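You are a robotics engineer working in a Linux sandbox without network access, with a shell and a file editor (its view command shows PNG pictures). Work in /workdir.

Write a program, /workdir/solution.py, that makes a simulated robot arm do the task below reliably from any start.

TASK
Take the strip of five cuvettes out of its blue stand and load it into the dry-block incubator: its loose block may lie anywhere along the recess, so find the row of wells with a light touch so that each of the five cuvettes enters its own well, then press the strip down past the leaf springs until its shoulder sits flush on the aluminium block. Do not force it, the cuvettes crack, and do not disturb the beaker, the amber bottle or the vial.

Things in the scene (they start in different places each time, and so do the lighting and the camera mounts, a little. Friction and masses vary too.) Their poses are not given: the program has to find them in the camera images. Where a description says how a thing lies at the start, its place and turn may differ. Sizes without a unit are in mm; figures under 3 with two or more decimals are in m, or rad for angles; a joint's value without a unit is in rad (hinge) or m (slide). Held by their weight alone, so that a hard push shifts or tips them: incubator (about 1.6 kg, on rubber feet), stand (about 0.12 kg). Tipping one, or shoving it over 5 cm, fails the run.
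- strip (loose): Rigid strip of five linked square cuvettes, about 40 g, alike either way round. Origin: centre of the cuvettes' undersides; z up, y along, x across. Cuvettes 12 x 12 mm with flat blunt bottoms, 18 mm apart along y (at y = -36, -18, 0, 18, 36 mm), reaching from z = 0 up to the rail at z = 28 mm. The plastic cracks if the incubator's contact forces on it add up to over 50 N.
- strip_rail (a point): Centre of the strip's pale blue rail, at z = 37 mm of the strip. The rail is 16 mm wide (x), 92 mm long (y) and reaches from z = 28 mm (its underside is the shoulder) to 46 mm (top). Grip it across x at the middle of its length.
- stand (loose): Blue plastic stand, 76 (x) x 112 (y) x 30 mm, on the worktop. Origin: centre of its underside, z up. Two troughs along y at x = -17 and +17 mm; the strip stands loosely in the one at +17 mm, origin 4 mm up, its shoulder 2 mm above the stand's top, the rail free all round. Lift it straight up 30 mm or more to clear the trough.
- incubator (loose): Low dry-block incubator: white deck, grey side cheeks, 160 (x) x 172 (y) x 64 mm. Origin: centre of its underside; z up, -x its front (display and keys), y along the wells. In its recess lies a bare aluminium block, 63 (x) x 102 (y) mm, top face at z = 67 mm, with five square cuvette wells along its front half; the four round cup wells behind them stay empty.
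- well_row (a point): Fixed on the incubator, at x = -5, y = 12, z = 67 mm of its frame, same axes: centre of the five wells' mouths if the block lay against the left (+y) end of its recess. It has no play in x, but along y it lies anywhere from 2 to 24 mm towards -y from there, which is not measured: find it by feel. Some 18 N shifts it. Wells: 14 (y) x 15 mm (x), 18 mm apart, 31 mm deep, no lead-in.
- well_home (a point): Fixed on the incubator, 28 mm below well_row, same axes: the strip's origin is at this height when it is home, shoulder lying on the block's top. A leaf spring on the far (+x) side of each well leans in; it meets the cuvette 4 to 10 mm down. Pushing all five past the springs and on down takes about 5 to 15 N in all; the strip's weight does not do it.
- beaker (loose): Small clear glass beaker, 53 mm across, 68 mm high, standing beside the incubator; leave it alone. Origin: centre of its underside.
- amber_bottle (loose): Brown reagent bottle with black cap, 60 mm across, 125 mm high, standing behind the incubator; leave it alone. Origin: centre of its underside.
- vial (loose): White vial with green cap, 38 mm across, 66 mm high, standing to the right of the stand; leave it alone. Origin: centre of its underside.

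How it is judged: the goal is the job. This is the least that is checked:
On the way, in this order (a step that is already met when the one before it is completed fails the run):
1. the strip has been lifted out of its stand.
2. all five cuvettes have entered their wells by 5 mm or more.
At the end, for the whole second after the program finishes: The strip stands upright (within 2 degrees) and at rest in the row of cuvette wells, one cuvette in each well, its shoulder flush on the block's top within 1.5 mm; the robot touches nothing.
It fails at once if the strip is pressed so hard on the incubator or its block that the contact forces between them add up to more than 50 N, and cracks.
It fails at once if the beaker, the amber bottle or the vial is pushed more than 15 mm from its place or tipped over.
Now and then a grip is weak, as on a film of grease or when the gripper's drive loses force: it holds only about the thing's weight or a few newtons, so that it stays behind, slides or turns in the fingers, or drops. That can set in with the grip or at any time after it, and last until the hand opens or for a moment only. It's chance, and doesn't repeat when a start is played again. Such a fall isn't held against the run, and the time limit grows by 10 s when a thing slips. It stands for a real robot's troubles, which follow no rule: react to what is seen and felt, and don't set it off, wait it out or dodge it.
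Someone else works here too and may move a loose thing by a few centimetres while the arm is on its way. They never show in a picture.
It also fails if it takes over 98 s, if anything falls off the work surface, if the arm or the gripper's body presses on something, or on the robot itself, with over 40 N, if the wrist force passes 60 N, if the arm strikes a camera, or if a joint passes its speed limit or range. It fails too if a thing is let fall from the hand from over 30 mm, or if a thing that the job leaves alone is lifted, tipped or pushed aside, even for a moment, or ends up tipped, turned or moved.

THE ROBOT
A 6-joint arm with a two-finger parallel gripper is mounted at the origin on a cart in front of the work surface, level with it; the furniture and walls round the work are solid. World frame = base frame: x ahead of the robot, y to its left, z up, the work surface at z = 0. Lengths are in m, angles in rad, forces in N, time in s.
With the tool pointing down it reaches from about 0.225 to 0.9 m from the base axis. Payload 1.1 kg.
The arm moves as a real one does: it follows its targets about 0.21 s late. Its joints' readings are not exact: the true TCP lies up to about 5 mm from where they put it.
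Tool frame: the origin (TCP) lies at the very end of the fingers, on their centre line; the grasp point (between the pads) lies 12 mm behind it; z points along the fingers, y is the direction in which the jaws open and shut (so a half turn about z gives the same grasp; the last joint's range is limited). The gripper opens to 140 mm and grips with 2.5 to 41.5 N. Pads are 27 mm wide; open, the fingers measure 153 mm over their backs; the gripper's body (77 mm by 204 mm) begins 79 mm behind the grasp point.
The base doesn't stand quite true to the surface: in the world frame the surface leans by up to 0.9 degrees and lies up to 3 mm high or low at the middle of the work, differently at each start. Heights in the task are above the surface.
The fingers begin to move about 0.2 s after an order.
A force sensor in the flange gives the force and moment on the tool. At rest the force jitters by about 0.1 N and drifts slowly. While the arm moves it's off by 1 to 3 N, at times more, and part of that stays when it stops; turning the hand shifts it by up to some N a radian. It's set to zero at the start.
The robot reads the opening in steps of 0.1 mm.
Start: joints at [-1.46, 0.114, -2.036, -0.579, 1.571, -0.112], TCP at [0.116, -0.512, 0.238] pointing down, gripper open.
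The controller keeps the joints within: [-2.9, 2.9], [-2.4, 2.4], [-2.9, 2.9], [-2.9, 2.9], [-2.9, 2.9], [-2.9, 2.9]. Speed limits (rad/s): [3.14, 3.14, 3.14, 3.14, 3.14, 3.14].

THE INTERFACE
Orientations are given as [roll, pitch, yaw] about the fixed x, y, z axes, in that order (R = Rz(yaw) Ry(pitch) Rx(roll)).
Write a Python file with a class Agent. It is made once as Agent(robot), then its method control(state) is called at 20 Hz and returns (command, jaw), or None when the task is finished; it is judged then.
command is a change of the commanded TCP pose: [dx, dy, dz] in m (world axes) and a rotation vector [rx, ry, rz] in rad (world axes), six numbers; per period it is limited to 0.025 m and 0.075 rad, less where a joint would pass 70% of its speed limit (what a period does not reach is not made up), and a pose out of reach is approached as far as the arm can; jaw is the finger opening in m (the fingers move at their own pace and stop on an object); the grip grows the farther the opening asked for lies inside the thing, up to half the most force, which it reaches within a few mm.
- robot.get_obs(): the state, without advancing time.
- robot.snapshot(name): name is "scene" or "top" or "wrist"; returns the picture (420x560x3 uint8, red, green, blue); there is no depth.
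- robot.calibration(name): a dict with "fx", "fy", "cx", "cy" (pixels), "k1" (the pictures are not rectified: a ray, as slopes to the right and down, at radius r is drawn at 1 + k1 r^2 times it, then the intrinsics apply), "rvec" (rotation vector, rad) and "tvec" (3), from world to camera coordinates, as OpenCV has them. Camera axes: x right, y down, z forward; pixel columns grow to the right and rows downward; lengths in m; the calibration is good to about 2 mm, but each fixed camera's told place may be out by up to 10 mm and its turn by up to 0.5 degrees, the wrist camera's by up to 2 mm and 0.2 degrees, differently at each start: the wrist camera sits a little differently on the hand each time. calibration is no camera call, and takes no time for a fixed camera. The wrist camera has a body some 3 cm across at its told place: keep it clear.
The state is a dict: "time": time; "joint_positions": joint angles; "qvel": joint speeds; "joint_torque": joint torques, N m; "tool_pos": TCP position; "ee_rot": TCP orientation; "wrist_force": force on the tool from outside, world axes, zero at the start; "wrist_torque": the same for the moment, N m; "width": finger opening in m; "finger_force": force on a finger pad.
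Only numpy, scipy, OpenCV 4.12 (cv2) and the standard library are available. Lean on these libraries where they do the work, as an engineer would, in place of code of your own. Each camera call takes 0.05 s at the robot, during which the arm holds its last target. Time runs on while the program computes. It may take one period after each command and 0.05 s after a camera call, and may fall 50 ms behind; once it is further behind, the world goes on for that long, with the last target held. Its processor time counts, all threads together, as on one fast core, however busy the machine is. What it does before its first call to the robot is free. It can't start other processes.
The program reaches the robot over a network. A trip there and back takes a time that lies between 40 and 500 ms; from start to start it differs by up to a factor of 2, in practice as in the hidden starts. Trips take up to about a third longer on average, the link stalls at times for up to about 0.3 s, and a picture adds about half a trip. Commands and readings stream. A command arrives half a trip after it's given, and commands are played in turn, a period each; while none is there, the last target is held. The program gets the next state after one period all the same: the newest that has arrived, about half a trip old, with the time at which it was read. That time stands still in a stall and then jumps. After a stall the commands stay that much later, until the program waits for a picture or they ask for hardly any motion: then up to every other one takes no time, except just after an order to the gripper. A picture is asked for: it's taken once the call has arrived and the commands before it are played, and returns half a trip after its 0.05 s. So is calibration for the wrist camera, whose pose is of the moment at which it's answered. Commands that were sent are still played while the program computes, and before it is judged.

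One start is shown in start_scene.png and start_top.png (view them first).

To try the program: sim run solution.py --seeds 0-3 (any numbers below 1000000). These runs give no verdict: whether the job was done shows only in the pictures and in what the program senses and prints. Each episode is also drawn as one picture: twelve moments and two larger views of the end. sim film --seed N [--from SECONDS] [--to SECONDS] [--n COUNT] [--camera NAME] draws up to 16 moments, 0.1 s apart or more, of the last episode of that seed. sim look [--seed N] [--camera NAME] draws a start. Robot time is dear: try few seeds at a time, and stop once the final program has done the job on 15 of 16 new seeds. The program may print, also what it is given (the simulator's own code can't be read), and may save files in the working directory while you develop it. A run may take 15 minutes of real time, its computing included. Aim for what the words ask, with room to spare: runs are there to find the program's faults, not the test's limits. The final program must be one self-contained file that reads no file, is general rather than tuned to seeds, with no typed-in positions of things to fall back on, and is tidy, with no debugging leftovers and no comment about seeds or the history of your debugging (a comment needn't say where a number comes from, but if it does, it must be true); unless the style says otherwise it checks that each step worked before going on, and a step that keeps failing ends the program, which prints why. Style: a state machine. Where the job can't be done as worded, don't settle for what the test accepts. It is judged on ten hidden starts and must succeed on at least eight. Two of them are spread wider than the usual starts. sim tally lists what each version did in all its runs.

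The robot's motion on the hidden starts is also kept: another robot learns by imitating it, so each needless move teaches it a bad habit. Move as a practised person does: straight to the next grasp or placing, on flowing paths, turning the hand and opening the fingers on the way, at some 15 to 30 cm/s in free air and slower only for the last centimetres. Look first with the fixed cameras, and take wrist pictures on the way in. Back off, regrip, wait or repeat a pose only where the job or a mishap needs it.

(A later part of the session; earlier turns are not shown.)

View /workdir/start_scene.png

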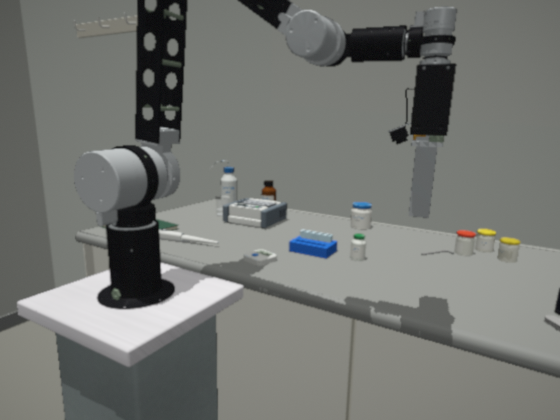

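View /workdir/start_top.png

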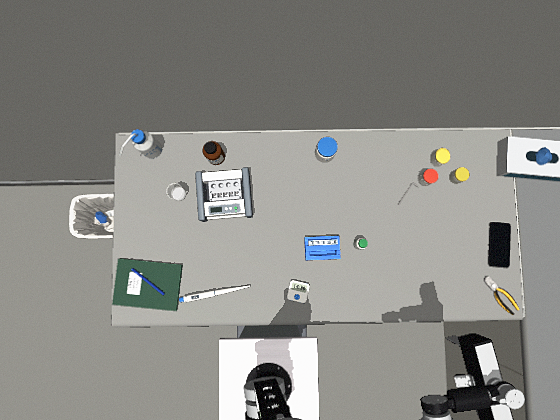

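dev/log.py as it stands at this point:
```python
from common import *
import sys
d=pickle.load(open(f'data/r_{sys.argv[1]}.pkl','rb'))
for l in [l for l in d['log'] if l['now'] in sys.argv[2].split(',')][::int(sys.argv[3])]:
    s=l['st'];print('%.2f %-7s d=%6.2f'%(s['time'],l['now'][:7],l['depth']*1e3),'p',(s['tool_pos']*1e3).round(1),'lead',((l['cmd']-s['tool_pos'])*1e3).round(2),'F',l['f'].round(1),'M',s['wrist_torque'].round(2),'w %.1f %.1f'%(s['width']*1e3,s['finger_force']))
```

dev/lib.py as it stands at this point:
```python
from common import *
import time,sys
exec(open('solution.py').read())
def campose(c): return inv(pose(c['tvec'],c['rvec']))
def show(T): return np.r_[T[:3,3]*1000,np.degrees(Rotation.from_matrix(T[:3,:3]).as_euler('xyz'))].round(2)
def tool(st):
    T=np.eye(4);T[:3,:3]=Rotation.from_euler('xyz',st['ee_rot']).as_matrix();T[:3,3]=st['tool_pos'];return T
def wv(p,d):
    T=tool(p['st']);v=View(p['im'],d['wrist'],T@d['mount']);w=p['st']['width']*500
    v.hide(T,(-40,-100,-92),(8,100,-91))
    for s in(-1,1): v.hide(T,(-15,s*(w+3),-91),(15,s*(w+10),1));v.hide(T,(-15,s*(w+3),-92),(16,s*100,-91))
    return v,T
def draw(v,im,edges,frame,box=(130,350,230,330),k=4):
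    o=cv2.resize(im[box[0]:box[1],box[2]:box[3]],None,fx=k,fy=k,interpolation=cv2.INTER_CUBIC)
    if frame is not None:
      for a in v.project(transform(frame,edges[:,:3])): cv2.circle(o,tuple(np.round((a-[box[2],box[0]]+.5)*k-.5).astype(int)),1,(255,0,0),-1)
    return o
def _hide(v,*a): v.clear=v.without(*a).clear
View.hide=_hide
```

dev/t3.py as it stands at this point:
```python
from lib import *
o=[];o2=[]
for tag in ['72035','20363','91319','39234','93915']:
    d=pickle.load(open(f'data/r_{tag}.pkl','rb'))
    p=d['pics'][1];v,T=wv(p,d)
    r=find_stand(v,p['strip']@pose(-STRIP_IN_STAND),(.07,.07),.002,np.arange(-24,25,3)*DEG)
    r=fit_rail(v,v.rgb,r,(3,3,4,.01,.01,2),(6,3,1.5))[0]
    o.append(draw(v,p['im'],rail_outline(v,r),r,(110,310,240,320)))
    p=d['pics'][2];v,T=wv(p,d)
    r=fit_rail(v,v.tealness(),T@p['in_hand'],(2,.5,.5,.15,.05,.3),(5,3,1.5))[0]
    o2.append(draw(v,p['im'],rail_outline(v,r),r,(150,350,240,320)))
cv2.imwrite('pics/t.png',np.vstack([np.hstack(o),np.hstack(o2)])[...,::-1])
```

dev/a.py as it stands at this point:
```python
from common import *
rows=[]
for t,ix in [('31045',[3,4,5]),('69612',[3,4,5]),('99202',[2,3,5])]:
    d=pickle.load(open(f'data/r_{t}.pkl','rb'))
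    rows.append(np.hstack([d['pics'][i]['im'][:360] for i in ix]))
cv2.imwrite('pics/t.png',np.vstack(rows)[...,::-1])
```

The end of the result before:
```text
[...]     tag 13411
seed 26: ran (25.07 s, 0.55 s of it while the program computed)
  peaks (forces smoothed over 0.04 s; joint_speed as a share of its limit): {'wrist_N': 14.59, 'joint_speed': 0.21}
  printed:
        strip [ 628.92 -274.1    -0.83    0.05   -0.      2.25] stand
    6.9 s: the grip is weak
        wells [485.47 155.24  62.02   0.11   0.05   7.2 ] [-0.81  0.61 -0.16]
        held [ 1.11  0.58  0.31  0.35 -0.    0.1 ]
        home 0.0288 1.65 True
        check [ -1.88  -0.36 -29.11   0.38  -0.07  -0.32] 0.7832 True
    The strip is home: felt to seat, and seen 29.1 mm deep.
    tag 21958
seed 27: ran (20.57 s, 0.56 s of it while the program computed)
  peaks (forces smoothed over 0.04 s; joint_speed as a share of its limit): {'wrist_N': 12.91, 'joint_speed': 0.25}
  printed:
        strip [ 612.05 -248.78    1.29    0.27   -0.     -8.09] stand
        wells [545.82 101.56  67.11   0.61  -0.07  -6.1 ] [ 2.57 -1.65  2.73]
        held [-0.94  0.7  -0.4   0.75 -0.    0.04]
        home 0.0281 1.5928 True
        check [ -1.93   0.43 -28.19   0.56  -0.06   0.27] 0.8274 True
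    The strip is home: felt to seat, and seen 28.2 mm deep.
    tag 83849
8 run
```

```bash
cd /workdir; python3 dev/log.py 93627 touch,feel,press,release 3 | sed -n '8,70p' | cut -c1-140; echo; python3 dev/log.py 13411 press,release 2 | tail -32| cut -c1-140; echo; python3 dev/log.py 35938 press,release 3 | sed -n '24,62p'| cut -c1-140
cat > dev/t8.py <<'E'
from lib import *
o=[]
for tag in ['35938','93627']:
  d=pickle.load(open(f'data/r_{tag}.pkl','rb'))
  for p in d['pics']:
    if p['state']=='check':
        v,T=wv(p,d);i,w=fit_incubator(v.without(p['wells'],(-10,-48,0),(10,48,20)),p['inc'])
        r,sh=fit_strip(v,w,(1,1,2,1,1,.5),(span(1.5,1.5),span(1,1),np.arange(-30,3,1.5),[0]));print(show(inv(p['wells'])@w),show(inv(p['wells'])@r))
        o.append(draw(v,p['im'],strip_edges(v,r),r,(130,330,215,335)))
cv2.imwrite('pics/t.png',np.hstack(o)[...,::-1])
E
python3 dev/t8.py
```

View /workdir/pics/t.png

```text
10.35 touch   d= -1.29 p [481.6 168.4 102.5] lead [ 0.02 -1.32 -2.09] F [ 0.6 -0.3 -0.3] M [ 0.01  0.01 -0.08] w 15.8 20.7
10.50 touch   d= -0.84 p [481.6 168.4 102.1] lead [ 0.08 -1.4  -2.09] F [ 0.8  0.3 -0.2] M [ 0.01  0.   -0.07] w 15.8 20.7
10.65 touch   d= -0.38 p [481.5 168.4 101.6] lead [ 0.14 -1.49 -2.08] F [0.3 0.1 0. ] M [ 0.   -0.   -0.08] w 15.8 20.7
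10.80 touch   d=  0.06 p [481.5 168.4 101.2] lead [ 0.17 -1.58 -2.09] F [ 0.3 -0.  -0.2] M [ 0.02  0.01 -0.09] w 15.8 20.7
10.95 touch   d=  0.52 p [481.5 168.3 100.7] lead [ 0.21 -1.59 -2.08] F [ 0.5  0.1 -0.6] M [ 0.02  0.01 -0.08] w 15.8 20.7
11.10 touch   d=  0.73 p [481.9 168.  100.5] lead [-0.14 -1.41 -2.32] F [ 0.4 -0.2  0.8] M [ 0.08  0.03 -0.09] w 15.8 20.7
11.25 feel    d=  0.90 p [482.2 167.9 100.3] lead [-0.5  -1.28 -1.  ] F [0.1 0.1 3. ] M [ 0.12  0.08 -0.08] w 15.8 20.7
11.41 feel    d=  1.02 p [482.6 167.8 100.2] lead [-0.89 -1.21 -0.88] F [-0.6  0.1  5.4] M [ 0.12  0.17 -0.09] w 15.8 20.8
11.56 feel    d=  1.05 p [482.8 167.8 100.2] lead [-1.14 -1.2  -0.85] F [-1.  -0.4  7.5] M [ 0.1  0.3 -0.1] w 15.8 20.8
11.71 feel    d=  1.03 p [482.8 167.8 100.2] lead [-1.15 -1.2  -0.87] F [-0.5  0.   6.3] M [ 0.12  0.19 -0.1 ] w 15.8 20.8
11.86 feel    d=  1.00 p [482.8 167.8 100.2] lead [-1.06 -1.18 -0.91] F [0.9 0.2 5.5] M [ 0.18 -0.15 -0.11] w 15.8 20.7
12.00 feel    d=  2.04 p [481.1 167.3  99.2] lead [ 1.19 -0.25  0.14] F [ 0.1 -0.2 -0.1] M [ 0.    0.   -0.09] w 15.8 20.7
12.16 feel    d=  2.47 p [480.5 167.1  98.8] lead [ 1.82 -0.05  0.57] F [ 0.8  0.  -0.1] M [ 0.03  0.   -0.09] w 15.8 20.7
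12.30 feel    d=  2.46 p [480.5 167.1  98.8] lead [ 1.81 -0.05  0.57] F [ 0.3  0.2 -0.3] M [ 0.02  0.   -0.09] w 15.8 20.7
12.46 feel    d=  1.81 p [481.5 167.3  99.4] lead [ 0.81 -0.29 -0.08] F [ 0.7 -0.  -0.2] M [ 0.    0.01 -0.08] w 15.8 20.7
12.60 touch   d=  1.45 p [482.1 167.4  99.8] lead [ 0.27 -0.38 -0.59] F [ 0.8  0.3 -0.7] M [ 0.03  0.01 -0.06] w 15.8 20.7
12.74 touch   d=  1.32 p [482.3 167.5  99.9] lead [ 0.09 -0.36 -1.18] F [ 0.7  0.3 -0.6] M [ 0.02  0.02 -0.07] w 15.8 20.7
12.78 touch   d=  1.29 p [482.3 167.5  99.9] lead [ 0.05 -0.31 -1.65] F [ 0.8  0.2 -0.6] M [ 0.02  0.03 -0.07] w 15.8 20.7
13.05 touch   d=  1.25 p [482.4 167.5 100. ] lead [-0.02 -0.25 -2.15] F [ 0.6  0.5 -0.9] M [ 0.02  0.02 -0.07] w 15.8 20.7
13.18 touch   d=  1.24 p [482.3 167.6 100. ] lead [-0.   -0.28 -2.61] F [ 0.6  0.7 -0.5] M [ 0.03  0.03 -0.07] w 15.8 20.7
13.35 touch   d=  1.23 p [482.5 167.7 100. ] lead [-0.13 -0.4  -3.06] F [ 0.2 -0.9 -0.3] M [-0.26  0.13 -0.08] w 15.8 20.7
13.50 touch   d=  1.75 p [482.6 167.7  99.5] lead [-0.32 -0.34 -2.99] F [-0.2 -1.8 -0.1] M [-0.38  0.11 -0.08] w 15.8 20.7
13.66 touch   d=  2.34 p [482.7 167.7  98.9] lead [-0.46 -0.32 -2.85] F [-0.3 -2.5 -0.4] M [-0.55  0.18 -0.09] w 15.8 20.7
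13.78 press   d=  2.72 p [482.8 167.7  98.5] lead [-0.56 -0.34 -3.62] F [-0.5 -3.4 -0.2] M [-0.72  0.25 -0.1 ] w 15.8 20.7
13.95 press   d=  3.26 p [482.7 167.7  98. ] lead [-0.51 -0.39 -4.  ] F [-0.7 -4.2  0.3] M [-0.83  0.17 -0.1 ] w 15.8 20.7
14.11 press   d=  3.85 p [482.5 167.8  97.4] lead [-0.31 -0.48 -4.  ] F [-0.5 -4.1  0.3] M [-0.87  0.17 -0.11] w 15.8 20.7
14.25 press   d=  4.40 p [482.4 167.9  96.8] lead [-0.14 -0.56 -4.  ] F [-0.7 -4.5  0.2] M [-1.    0.23 -0.11] w 15.8 20.7
14.40 press   d=  5.49 p [482.2 167.9  95.7] lead [-0.01 -0.62 -4.  ] F [-1.1 -4.6  0.7] M [-1.11  0.23 -0.1 ] w 15.8 20.7
14.56 press   d=  6.48 p [482.1 167.9  94.8] lead [ 0.07 -0.67 -4.  ] F [-0.8 -4.5  1.1] M [-1.19  0.29 -0.1 ] w 15.8 20.7
14.70 press   d=  7.08 p [482.1 167.9  94.1] lead [ 0.12 -0.7  -4.  ] F [-1.3 -5.   1.5] M [-1.2   0.4  -0.07] w 15.8 20.7
14.85 press   d=  7.78 p [481.9 167.9  93.5] lead [ 0.28 -0.75 -4.  ] F [-2.  -4.8  2.4] M [-1.2   0.59 -0.05] w 15.8 20.8
15.01 press   d=  8.90 p [481.6 168.   92.3] lead [ 0.59 -0.84 -4.  ] F [-2.9 -5.3  2.9] M [-1.12  0.87 -0.06] w 15.8 20.8
15.13 press   d=  9.80 p [481.3 168.   91.4] lead [ 0.84 -0.94 -4.  ] F [-3.7 -4.8  3.7] M [-1.11  1.06 -0.08] w 15.8 20.8
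15.30 press   d= 10.73 p [481.  168.1  90.5] lead [ 1.11 -1.04 -4.  ] F [-4.5 -4.7  4.3] M [-1.12  1.23 -0.08] w 15.8 20.8
15.45 press   d= 11.55 p [480.8 168.1  89.7] lead [ 1.27 -1.12 -4.  ] F [-5.3 -4.6  5.3] M [-1.14  1.37 -0.09] w 15.8 20.8
15.61 press   d= 12.66 p [480.6 168.1  88.6] lead [ 1.4  -1.16 -4.  ] F [-6.1 -4.6  5.2] M [-1.12  1.45 -0.09] w 15.8 20.8
15.76 press   d= 13.55 p [480.6 168.1  87.7] lead [ 1.36 -1.19 -4.  ] F [-6.3 -4.9  5.5] M [-1.15  1.5  -0.08] w 15.8 20.8
15.90 press   d= 14.32 p [480.6 168.1  86.9] lead [ 1.3  -1.21 -4.  ] F [-6.9 -5.6  7.1] M [-1.27  1.64 -0.1 ] w 15.8 20.8
16.05 press   d= 15.30 p [480.6 168.1  85.9] lead [ 1.33 -1.25 -4.  ] F [-4.6 -4.8  3.4] M [-1.08  1.25 -0.07] w 15.8 20.8
16.20 press   d= 16.44 p [480.5 168.1  84.8] lead [ 1.34 -1.24 -4.  ] F [-3.9 -5.   2.9] M [-1.19  1.06 -0.04] w 15.8 20.8
16.35 press   d= 17.33 p [480.5 168.1  83.9] lead [ 1.33 -1.27 -4.  ] F [-3.8 -5.3  2.9] M [-1.23  1.07 -0.07] w 15.8 20.8
16.51 press   d= 18.19 p [480.5 168.   83. ] lead [ 1.31 -1.3  -4.  ] F [-4.  -5.7  3.3] M [-1.26  1.03 -0.04] w 15.8 20.8
16.65 press   d= 19.09 p [480.5 168.   82.1] lead [ 1.3  -1.32 -4.  ] F [-3.8 -5.4  2.7] M [-1.26  1.05 -0.05] w 15.8 20.8
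16.80 press   d= 20.12 p [480.5 168.   81.1] lead [ 1.28 -1.34 -3.96] F [-3.5 -5.7  3.1] M [-1.28  1.01 -0.06] w 15.8 20.8
16.95 press   d= 21.02 p [480.5 168.   80.2] lead [ 1.26 -1.37 -3.68] F [-4.1 -5.6  3.2] M [-1.29  0.98 -0.04] w 15.8 20.8
17.10 press   d= 21.89 p [480.5 168.   79.3] lead [ 1.25 -1.39 -3.41] F [-3.9 -5.6  3.5] M [-1.29  0.97 -0.06] w 15.8 20.8
17.26 press   d= 22.84 p [480.4 168.   78.4] lead [ 1.22 -1.42 -3.12] F [-3.8 -5.7  3.1] M [-1.31  0.97 -0.07] w 15.8 20.8
17.40 press   d= 23.69 p [480.4 167.9  77.5] lead [ 1.22 -1.44 -2.86] F [-3.7 -6.1  3.3] M [-1.3   0.94 -0.07] w 15.8 20.8
17.56 press   d= 24.41 p [480.4 167.9  76.8] lead [ 1.19 -1.47 -2.64] F [-3.8 -5.8  3.6] M [-1.32  0.93 -0.07] w 15.8 20.8
17.70 press   d= 24.98 p [480.4 167.9  76.3] lead [ 1.18 -1.5  -2.47] F [-3.8 -5.8  3.7] M [-1.34  0.92 -0.08] w 15.8 20.8
17.85 press   d= 25.59 p [480.4 167.9  75.6] lead [ 1.16 -1.54 -2.46] F [-4.1 -6.1  3.6] M [-1.33  0.89 -0.08] w 15.8 20.8
18.01 press   d= 26.19 p [480.4 167.9  75. ] lead [ 1.13 -1.58 -2.46] F [-3.9 -6.   3.7] M [-1.35  0.87 -0.07] w 15.8 20.8
18.15 press   d= 26.65 p [480.4 167.9  74.6] lead [ 1.12 -1.6  -2.46] F [-4.  -6.   3.5] M [-1.32  0.87 -0.08] w 15.8 20.8
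18.30 press   d= 27.11 p [480.4 167.9  74.1] lead [ 1.1  -1.64 -2.46] F [-3.7 -6.   3.2] M [-1.34  0.87 -0.09] w 15.8 20.8
18.45 press   d= 27.64 p [480.4 167.9  73.6] lead [ 1.08 -1.68 -2.46] F [-4.1 -6.2  3.4] M [-1.33  0.84 -0.09] w 15.8 20.7
18.61 press   d= 28.19 p [480.4 167.9  73. ] lead [ 1.05 -1.72 -2.46] F [-3.8 -5.9  3.3] M [-1.34  0.85 -0.09] w 15.8 20.7
18.76 press   d= 28.47 p [480.4 167.8  72.8] lead [ 0.99 -1.73 -2.46] F [-5.6 -7.1  6.7] M [-1.46  1.24 -0.09] w 15.8 20.8
18.91 press   d= 28.64 p [480.4 167.8  72.6] lead [ 0.9  -1.76 -2.46] F [-7.4 -8.3 10. ] M [-1.57  1.66 -0.1 ] w 15.8 20.8
19.05 release d= 28.77 p [480.4 167.8  72.5] lead [ 0.86 -1.76  0.03] F [-10.   -9.   14.1] M [-1.72  2.18 -0.1 ] w 15.8 20.8
19.21 release d= 28.86 p [480.5 167.7  72.4] lead [ 0.8  -1.74  0.11] F [-12.6 -10.2  18.7] M [-1.89  2.77 -0.1 ] w 15.8 20.8
19.35 release d= 28.87 p [480.5 167.7  72.4] lead [ 0.76 -1.71  0.92] F [-12.9  -9.6  19.4] M [-1.77  2.85 -0.1 ] w 15.8 20.8
19.50 release d= 28.67 p [480.6 169.   72.6] lead [ 0.64 -2.75  6.06] F [0.5 0.1 0.2] M [ 0.    0.01 -0.09] w 23.2 0.0
19.65 release d= 28.69 p [480.7 168.6  72.5] lead [ 0.29 -1.93 18.48] F [ 0.7 -0.4  0.1] M [ 0.01  0.02 -0.1 ] w 39.0 0.0

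16.63 press   d= 22.98 p [449.8 140.9  76.4] lead [ 0.29 -0.29 -3.06] F [ 1.  -0.   2.8] M [-0.04 -0.27  0.06] w 16.1 20.4
16.76 press   d= 23.58 p [449.8 140.9  75.8] lead [ 0.28 -0.3  -2.88] F [ 0.7 -0.4  3.4] M [-0.04 -0.22  0.07] w 16.1 20.4
16.85 press   d= 23.95 p [449.8 140.9  75.4] lead [ 0.29 -0.29 -2.77] F [ 0.4 -0.6  3.3] M [-0.01 -0.22  0.06] w 16.1 20.4
16.97 press   d= 24.38 p [449.8 140.9  75. ] lead [ 0.29 -0.3  -2.63] F [ 0.8 -0.5  2.9] M [-0.   -0.16  0.06] w 16.1 20.4
17.06 press   d= 24.74 p [449.8 140.9  74.6] lead [ 0.29 -0.31 -2.52] F [ 0.4 -0.2  3.1] M [-0.02 -0.15  0.06] w 16.1 20.4
17.17 press   d= 25.13 p [449.8 140.9  74.2] lead [ 0.29 -0.31 -2.44] F [ 0.3 -0.3  3.1] M [-0.02 -0.12  0.05] w 16.1 20.4
17.27 press   d= 25.49 p [449.8 140.9  73.8] lead [ 0.29 -0.31 -2.44] F [ 0.3 -0.4  2.9] M [-0.03 -0.08  0.05] w 16.1 20.4
17.37 press   d= 25.81 p [449.8 140.9  73.5] lead [ 0.28 -0.32 -2.44] F [ 0.2 -0.2  3.2] M [-0.02 -0.06  0.07] w 16.1 20.4
17.47 press   d= 26.11 p [449.8 140.9  73.2] lead [ 0.29 -0.32 -2.44] F [0.1 0.3 2.9] M [-0.02 -0.04  0.06] w 16.1 20.4
17.57 press   d= 26.40 p [449.8 140.9  72.9] lead [ 0.27 -0.32 -2.44] F [ 0.1 -0.3  3.2] M [-0.01 -0.02  0.05] w 16.1 20.4
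17.67 press   d= 26.65 p [449.8 140.9  72.7] lead [ 0.27 -0.32 -2.44] F [-0.2  0.1  3.2] M [-0.01 -0.    0.05] w 16.1 20.4
17.77 press   d= 27.00 p [449.8 140.9  72.3] lead [ 0.27 -0.33 -2.44] F [-0.3 -0.1  3. ] M [0.   0.04 0.05] w 16.1 20.4
17.87 press   d= 27.29 p [449.8 140.9  72. ] lead [ 0.26 -0.34 -2.44] F [-0.5 -0.1  3.3] M [-0.01  0.06  0.06] w 16.1 20.4
17.96 press   d= 27.57 p [449.8 140.9  71.8] lead [ 0.26 -0.33 -2.44] F [-0.5 -0.1  3.6] M [-0.    0.09  0.07] w 16.1 20.5
18.07 press   d= 27.90 p [449.8 140.9  71.4] lead [ 0.26 -0.33 -2.44] F [-0.4 -0.2  3.5] M [0.02 0.11 0.04] w 16.1 20.5
18.14 press   d= 28.11 p [449.8 140.9  71.2] lead [ 0.25 -0.33 -2.44] F [-0.7 -0.2  3.5] M [0.01 0.16 0.06] w 16.1 20.5
18.27 press   d= 28.47 p [449.8 140.9  70.9] lead [ 0.25 -0.33 -2.44] F [-0.8  0.   3.4] M [-0.01  0.19  0.05] w 16.1 20.5
18.36 press   d= 28.68 p [449.8 140.9  70.7] lead [ 0.2  -0.3  -2.44] F [-2.2 -0.8  5.5] M [-0.05  0.43  0.04] w 16.1 20.5
18.47 press   d= 28.78 p [449.9 140.9  70.6] lead [ 0.11 -0.31 -2.44] F [-4.3 -1.3  8.8] M [-0.17  0.86  0.03] w 16.1 20.6
18.57 release d= 28.85 p [450.  140.9  70.5] lead [ 0.06 -0.32  0.  ] F [-5.7 -1.7 11.8] M [-0.21  1.23  0.02] w 16.1 20.6
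18.67 release d= 28.88 p [450.  140.9  70.5] lead [ 0.01 -0.33  0.03] F [-7.4 -2.2 14.2] M [-0.29  1.58  0.01] w 16.1 20.7
18.76 release d= 28.92 p [450.  140.9  70.4] lead [-0.03 -0.35  0.08] F [-9.  -2.4 17.4] M [-0.34  1.96  0.01] w 16.1 20.8
18.85 release d= 28.95 p [450.1 140.9  70.4] lead [-0.07 -0.36  0.35] F [-10.4  -2.7  19.6] M [-0.4   2.23  0.02] w 16.1 20.8
18.96 release d= 28.98 p [450.1 140.9  70.3] lead [-0.09 -0.34  2.07] F [-11.2  -2.8  21.4] M [-0.43  2.46  0.02] w 16.1 20.9
19.07 release d= 28.92 p [450.  140.9  70.4] lead [-0.03 -0.31  6.32] F [-7.9 -2.1 15.5] M [-0.26  1.72  0.  ] w 16.1 20.8
19.18 release d= 29.36 p [449.2 140.7  70. ] lead [ 0.8  -0.06 14.33] F [ 0.9 -0.1  1.7] M [-0.01 -0.02 -0.02] w 22.2 0.0
19.26 release d= 29.59 p [448.9 140.6  69.8] lead [ 1.15  0.08 25.4 ] F [-0.1 -0.2  0.9] M [ 0.01  0.01 -0.01] w 35.7 0.0
19.36 release d= 29.48 p [448.8 140.6  69.9] lead [ 1.27  0.18 36.13] F [ 0.3 -0.2  0.8] M [-0.02  0.01 -0.  ] w 39.5 0.0
19.47 release d= 28.19 p [449.1 140.7  71.2] lead [ 0.94  0.17 42.42] F [-0.  -0.5  0.4] M [-0.   -0.01 -0.02] w 39.9 0.0
19.55 release d= 26.07 p [449.3 140.7  73.3] lead [ 0.76  0.16 44.62] F [-0.2 -0.2 -0.1] M [-0.01 -0.02  0.  ] w 40.0 0.0
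19.68 release d= 19.80 p [449.5 140.8  79.5] lead [ 0.55  0.14 40.04] F [-0.2 -0.   0.2] M [-0.01  0.    0.01] w 40.0 0.0
19.77 release d= 12.31 p [449.8 140.8  87. ] lead [ 0.3   0.12 32.78] F [-0.1  0.2 -0.2] M [-0.02 -0.01  0.  ] w 40.0 0.0

16.71 press   d= 21.67 p [560.  188.4  75.6] lead [ 0.65 -0.29 -3.42] F [-5.2 -0.1  1.4] M [ 0.    1.28 -0.04] w 15.8 20.8
16.85 press   d= 22.44 p [560.  188.4  74.8] lead [ 0.62 -0.3  -3.15] F [-5.2 -0.2  1.1] M [-0.01  1.25 -0.05] w 15.8 20.8
17.00 press   d= 23.56 p [559.9 188.4  73.7] lead [ 0.6  -0.29 -2.75] F [-4.7 -0.2  1.2] M [-0.01  1.22 -0.04] w 15.8 20.8
17.12 press   d= 24.26 p [559.9 188.4  73. ] lead [ 0.57 -0.29 -2.5 ] F [-5.  -0.3  1.2] M [-0.02  1.2  -0.04] w 15.8 20.8
17.31 press   d= 24.90 p [559.9 188.4  72.4] lead [ 0.53 -0.29 -2.27] F [-4.9 -0.4  1.3] M [-0.01  1.21 -0.04] w 15.8 20.8
17.43 press   d= 25.30 p [559.9 188.4  72. ] lead [ 0.5  -0.3  -2.24] F [-5.  -0.5  1.2] M [-0.01  1.19 -0.05] w 15.8 20.8
17.61 press   d= 26.04 p [559.9 188.4  71.2] lead [ 0.47 -0.29 -2.24] F [-4.8  0.2  1.3] M [-0.01  1.18 -0.03] w 15.8 20.8
17.76 press   d= 26.52 p [559.9 188.4  70.7] lead [ 0.44 -0.29 -2.24] F [-4.8 -0.1  1.6] M [ 0.01  1.18 -0.05] w 15.8 20.8
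17.89 press   d= 26.87 p [559.9 188.4  70.4] lead [ 0.41 -0.27 -2.24] F [-4.7 -0.3  1.2] M [-0.    1.14 -0.03] w 15.8 20.8
18.04 press   d= 27.31 p [559.9 188.4  70. ] lead [ 0.37 -0.27 -2.24] F [-5.  -0.2  1.2] M [-0.    1.12 -0.05] w 15.8 20.8
18.21 press   d= 27.80 p [559.9 188.4  69.5] lead [ 0.28 -0.27 -2.24] F [-6.5 -0.4  3.7] M [-0.08  1.49 -0.04] w 15.8 20.8
18.37 press   d= 27.83 p [560.1 188.4  69.4] lead [ 0.06 -0.29 -2.31] F [-7.1 -0.6  5. ] M [-0.14  1.62 -0.03] w 15.8 20.8
18.51 press   d= 27.85 p [560.4 188.4  69.4] lead [-0.26 -0.31 -2.39] F [-7.7 -1.   6.7] M [-0.22  1.74 -0.03] w 15.8 20.8
18.65 release d= 27.89 p [560.5 188.4  69.4] lead [-0.43 -0.35  0.  ] F [-9.6 -1.4  9.6] M [-0.31  2.13 -0.04] w 15.8 20.8
18.81 release d= 27.88 p [560.8 188.4  69.4] lead [-0.74 -0.36 -0.01] F [-9.  -1.3 10. ] M [-0.33  2.   -0.05] w 15.8 20.8
18.95 release d= 27.90 p [560.9 188.5  69.4] lead [-0.81 -0.37  0.24] F [-8.9 -1.6 10.1] M [-0.34  2.04 -0.05] w 15.8 20.8
19.11 release d= 27.89 p [560.9 188.5  69.4] lead [-0.81 -0.34  3.65] F [-9.1 -1.5 10.4] M [-0.35  2.06 -0.07] w 15.8 20.8
19.25 release d= 27.87 p [560.9 188.4  69.4] lead [-0.59 -0.23 13.59] F [-0.5  0.4 -1.3] M [ 0.07  0.28 -0.04] w 18.4 0.8
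19.42 release d= 27.76 p [560.6 188.2  69.5] lead [-0.04  0.07 29.87] F [ 0.3  0.6 -0.1] M [ 0.01 -0.01 -0.02] w 38.7 0.0
19.56 release d= 26.82 p [560.2 188.1  70.4] lead [ 0.56  0.27 41.36] F [0.2 0.3 0.3] M [ 0.   -0.   -0.02] w 39.9 0.0
19.71 release d= 22.59 p [560.  188.1  74.7] lead [ 0.85  0.3  42.47] F [ 0.7  0.2 -1.1] M [ 0.   -0.01 -0.02] w 40.0 0.0
19.85 release d= 13.00 p [560.3 188.2  84.3] lead [ 0.6   0.25 33.68] F [ 0.4  0.1 -0.6] M [ 0.01 -0.02 -0.01] w 40.0 0.0
22.73 release d= 26.80 p [561.  188.   71.6] lead [ 0.08 -0.15 -0.01] F [-5.3 -0.1  8. ] M [-0.13  1.11 -0.03] w 16.0 20.8
22.87 release d= 26.82 p [561.  188.   71.5] lead [ 0.1  -0.16  0.01] F [-5.1  0.   8. ] M [-0.14  1.1  -0.03] w 16.0 20.8
23.03 release d= 26.83 p [561.  188.   71.5] lead [ 0.1  -0.15  0.89] F [-5.1 -0.2  8. ] M [-0.13  1.09 -0.04] w 16.0 20.8
23.19 release d= 26.79 p [561.  188.   71.6] lead [ 0.08 -0.13  6.69] F [-4.9 -0.1  6.6] M [-0.13  1.05 -0.03] w 16.0 20.7
23.33 release d= 26.94 p [560.8 187.9  71.4] lead [ 0.19 -0.02 20.41] F [-0.3  0.5 -0.3] M [ 0.01  0.02 -0.02] w 29.4 0.0
23.48 release d= 26.92 p [560.6 187.8  71.4] lead [ 0.36  0.14 36.6 ] F [0.2 0.3 0.2] M [ 0.01 -0.01 -0.01] w 39.6 0.0
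23.65 release d= 24.53 p [560.4 187.7  73.8] lead [ 0.57  0.28 42.46] F [ 0.3  0.1 -0.3] M [-0.    0.   -0.03] w 40.0 0.0
23.78 release d= 18.18 p [560.7 187.7  80.2] lead [ 0.3   0.27 38.16] F [-0.5  0.7 -1. ] M [ 0.02 -0.02 -0.02] w 40.0 0.0
[-0.14 -0.21  0.42  0.16 -0.1  -0.  ] [ -2.02  -0.16 -26.4   -0.06  -0.16   0.12]
[-0.06  0.27  0.02 -0.05 -0.02  0.03] [ -2.05   0.46 -27.16   0.17  -0.14   0.2 ]
[-0.58 -1.78  0.63  0.06  0.05 -0.03] [ -2.48  -0.49 -28.46   0.42  -0.03  -0.01]
```

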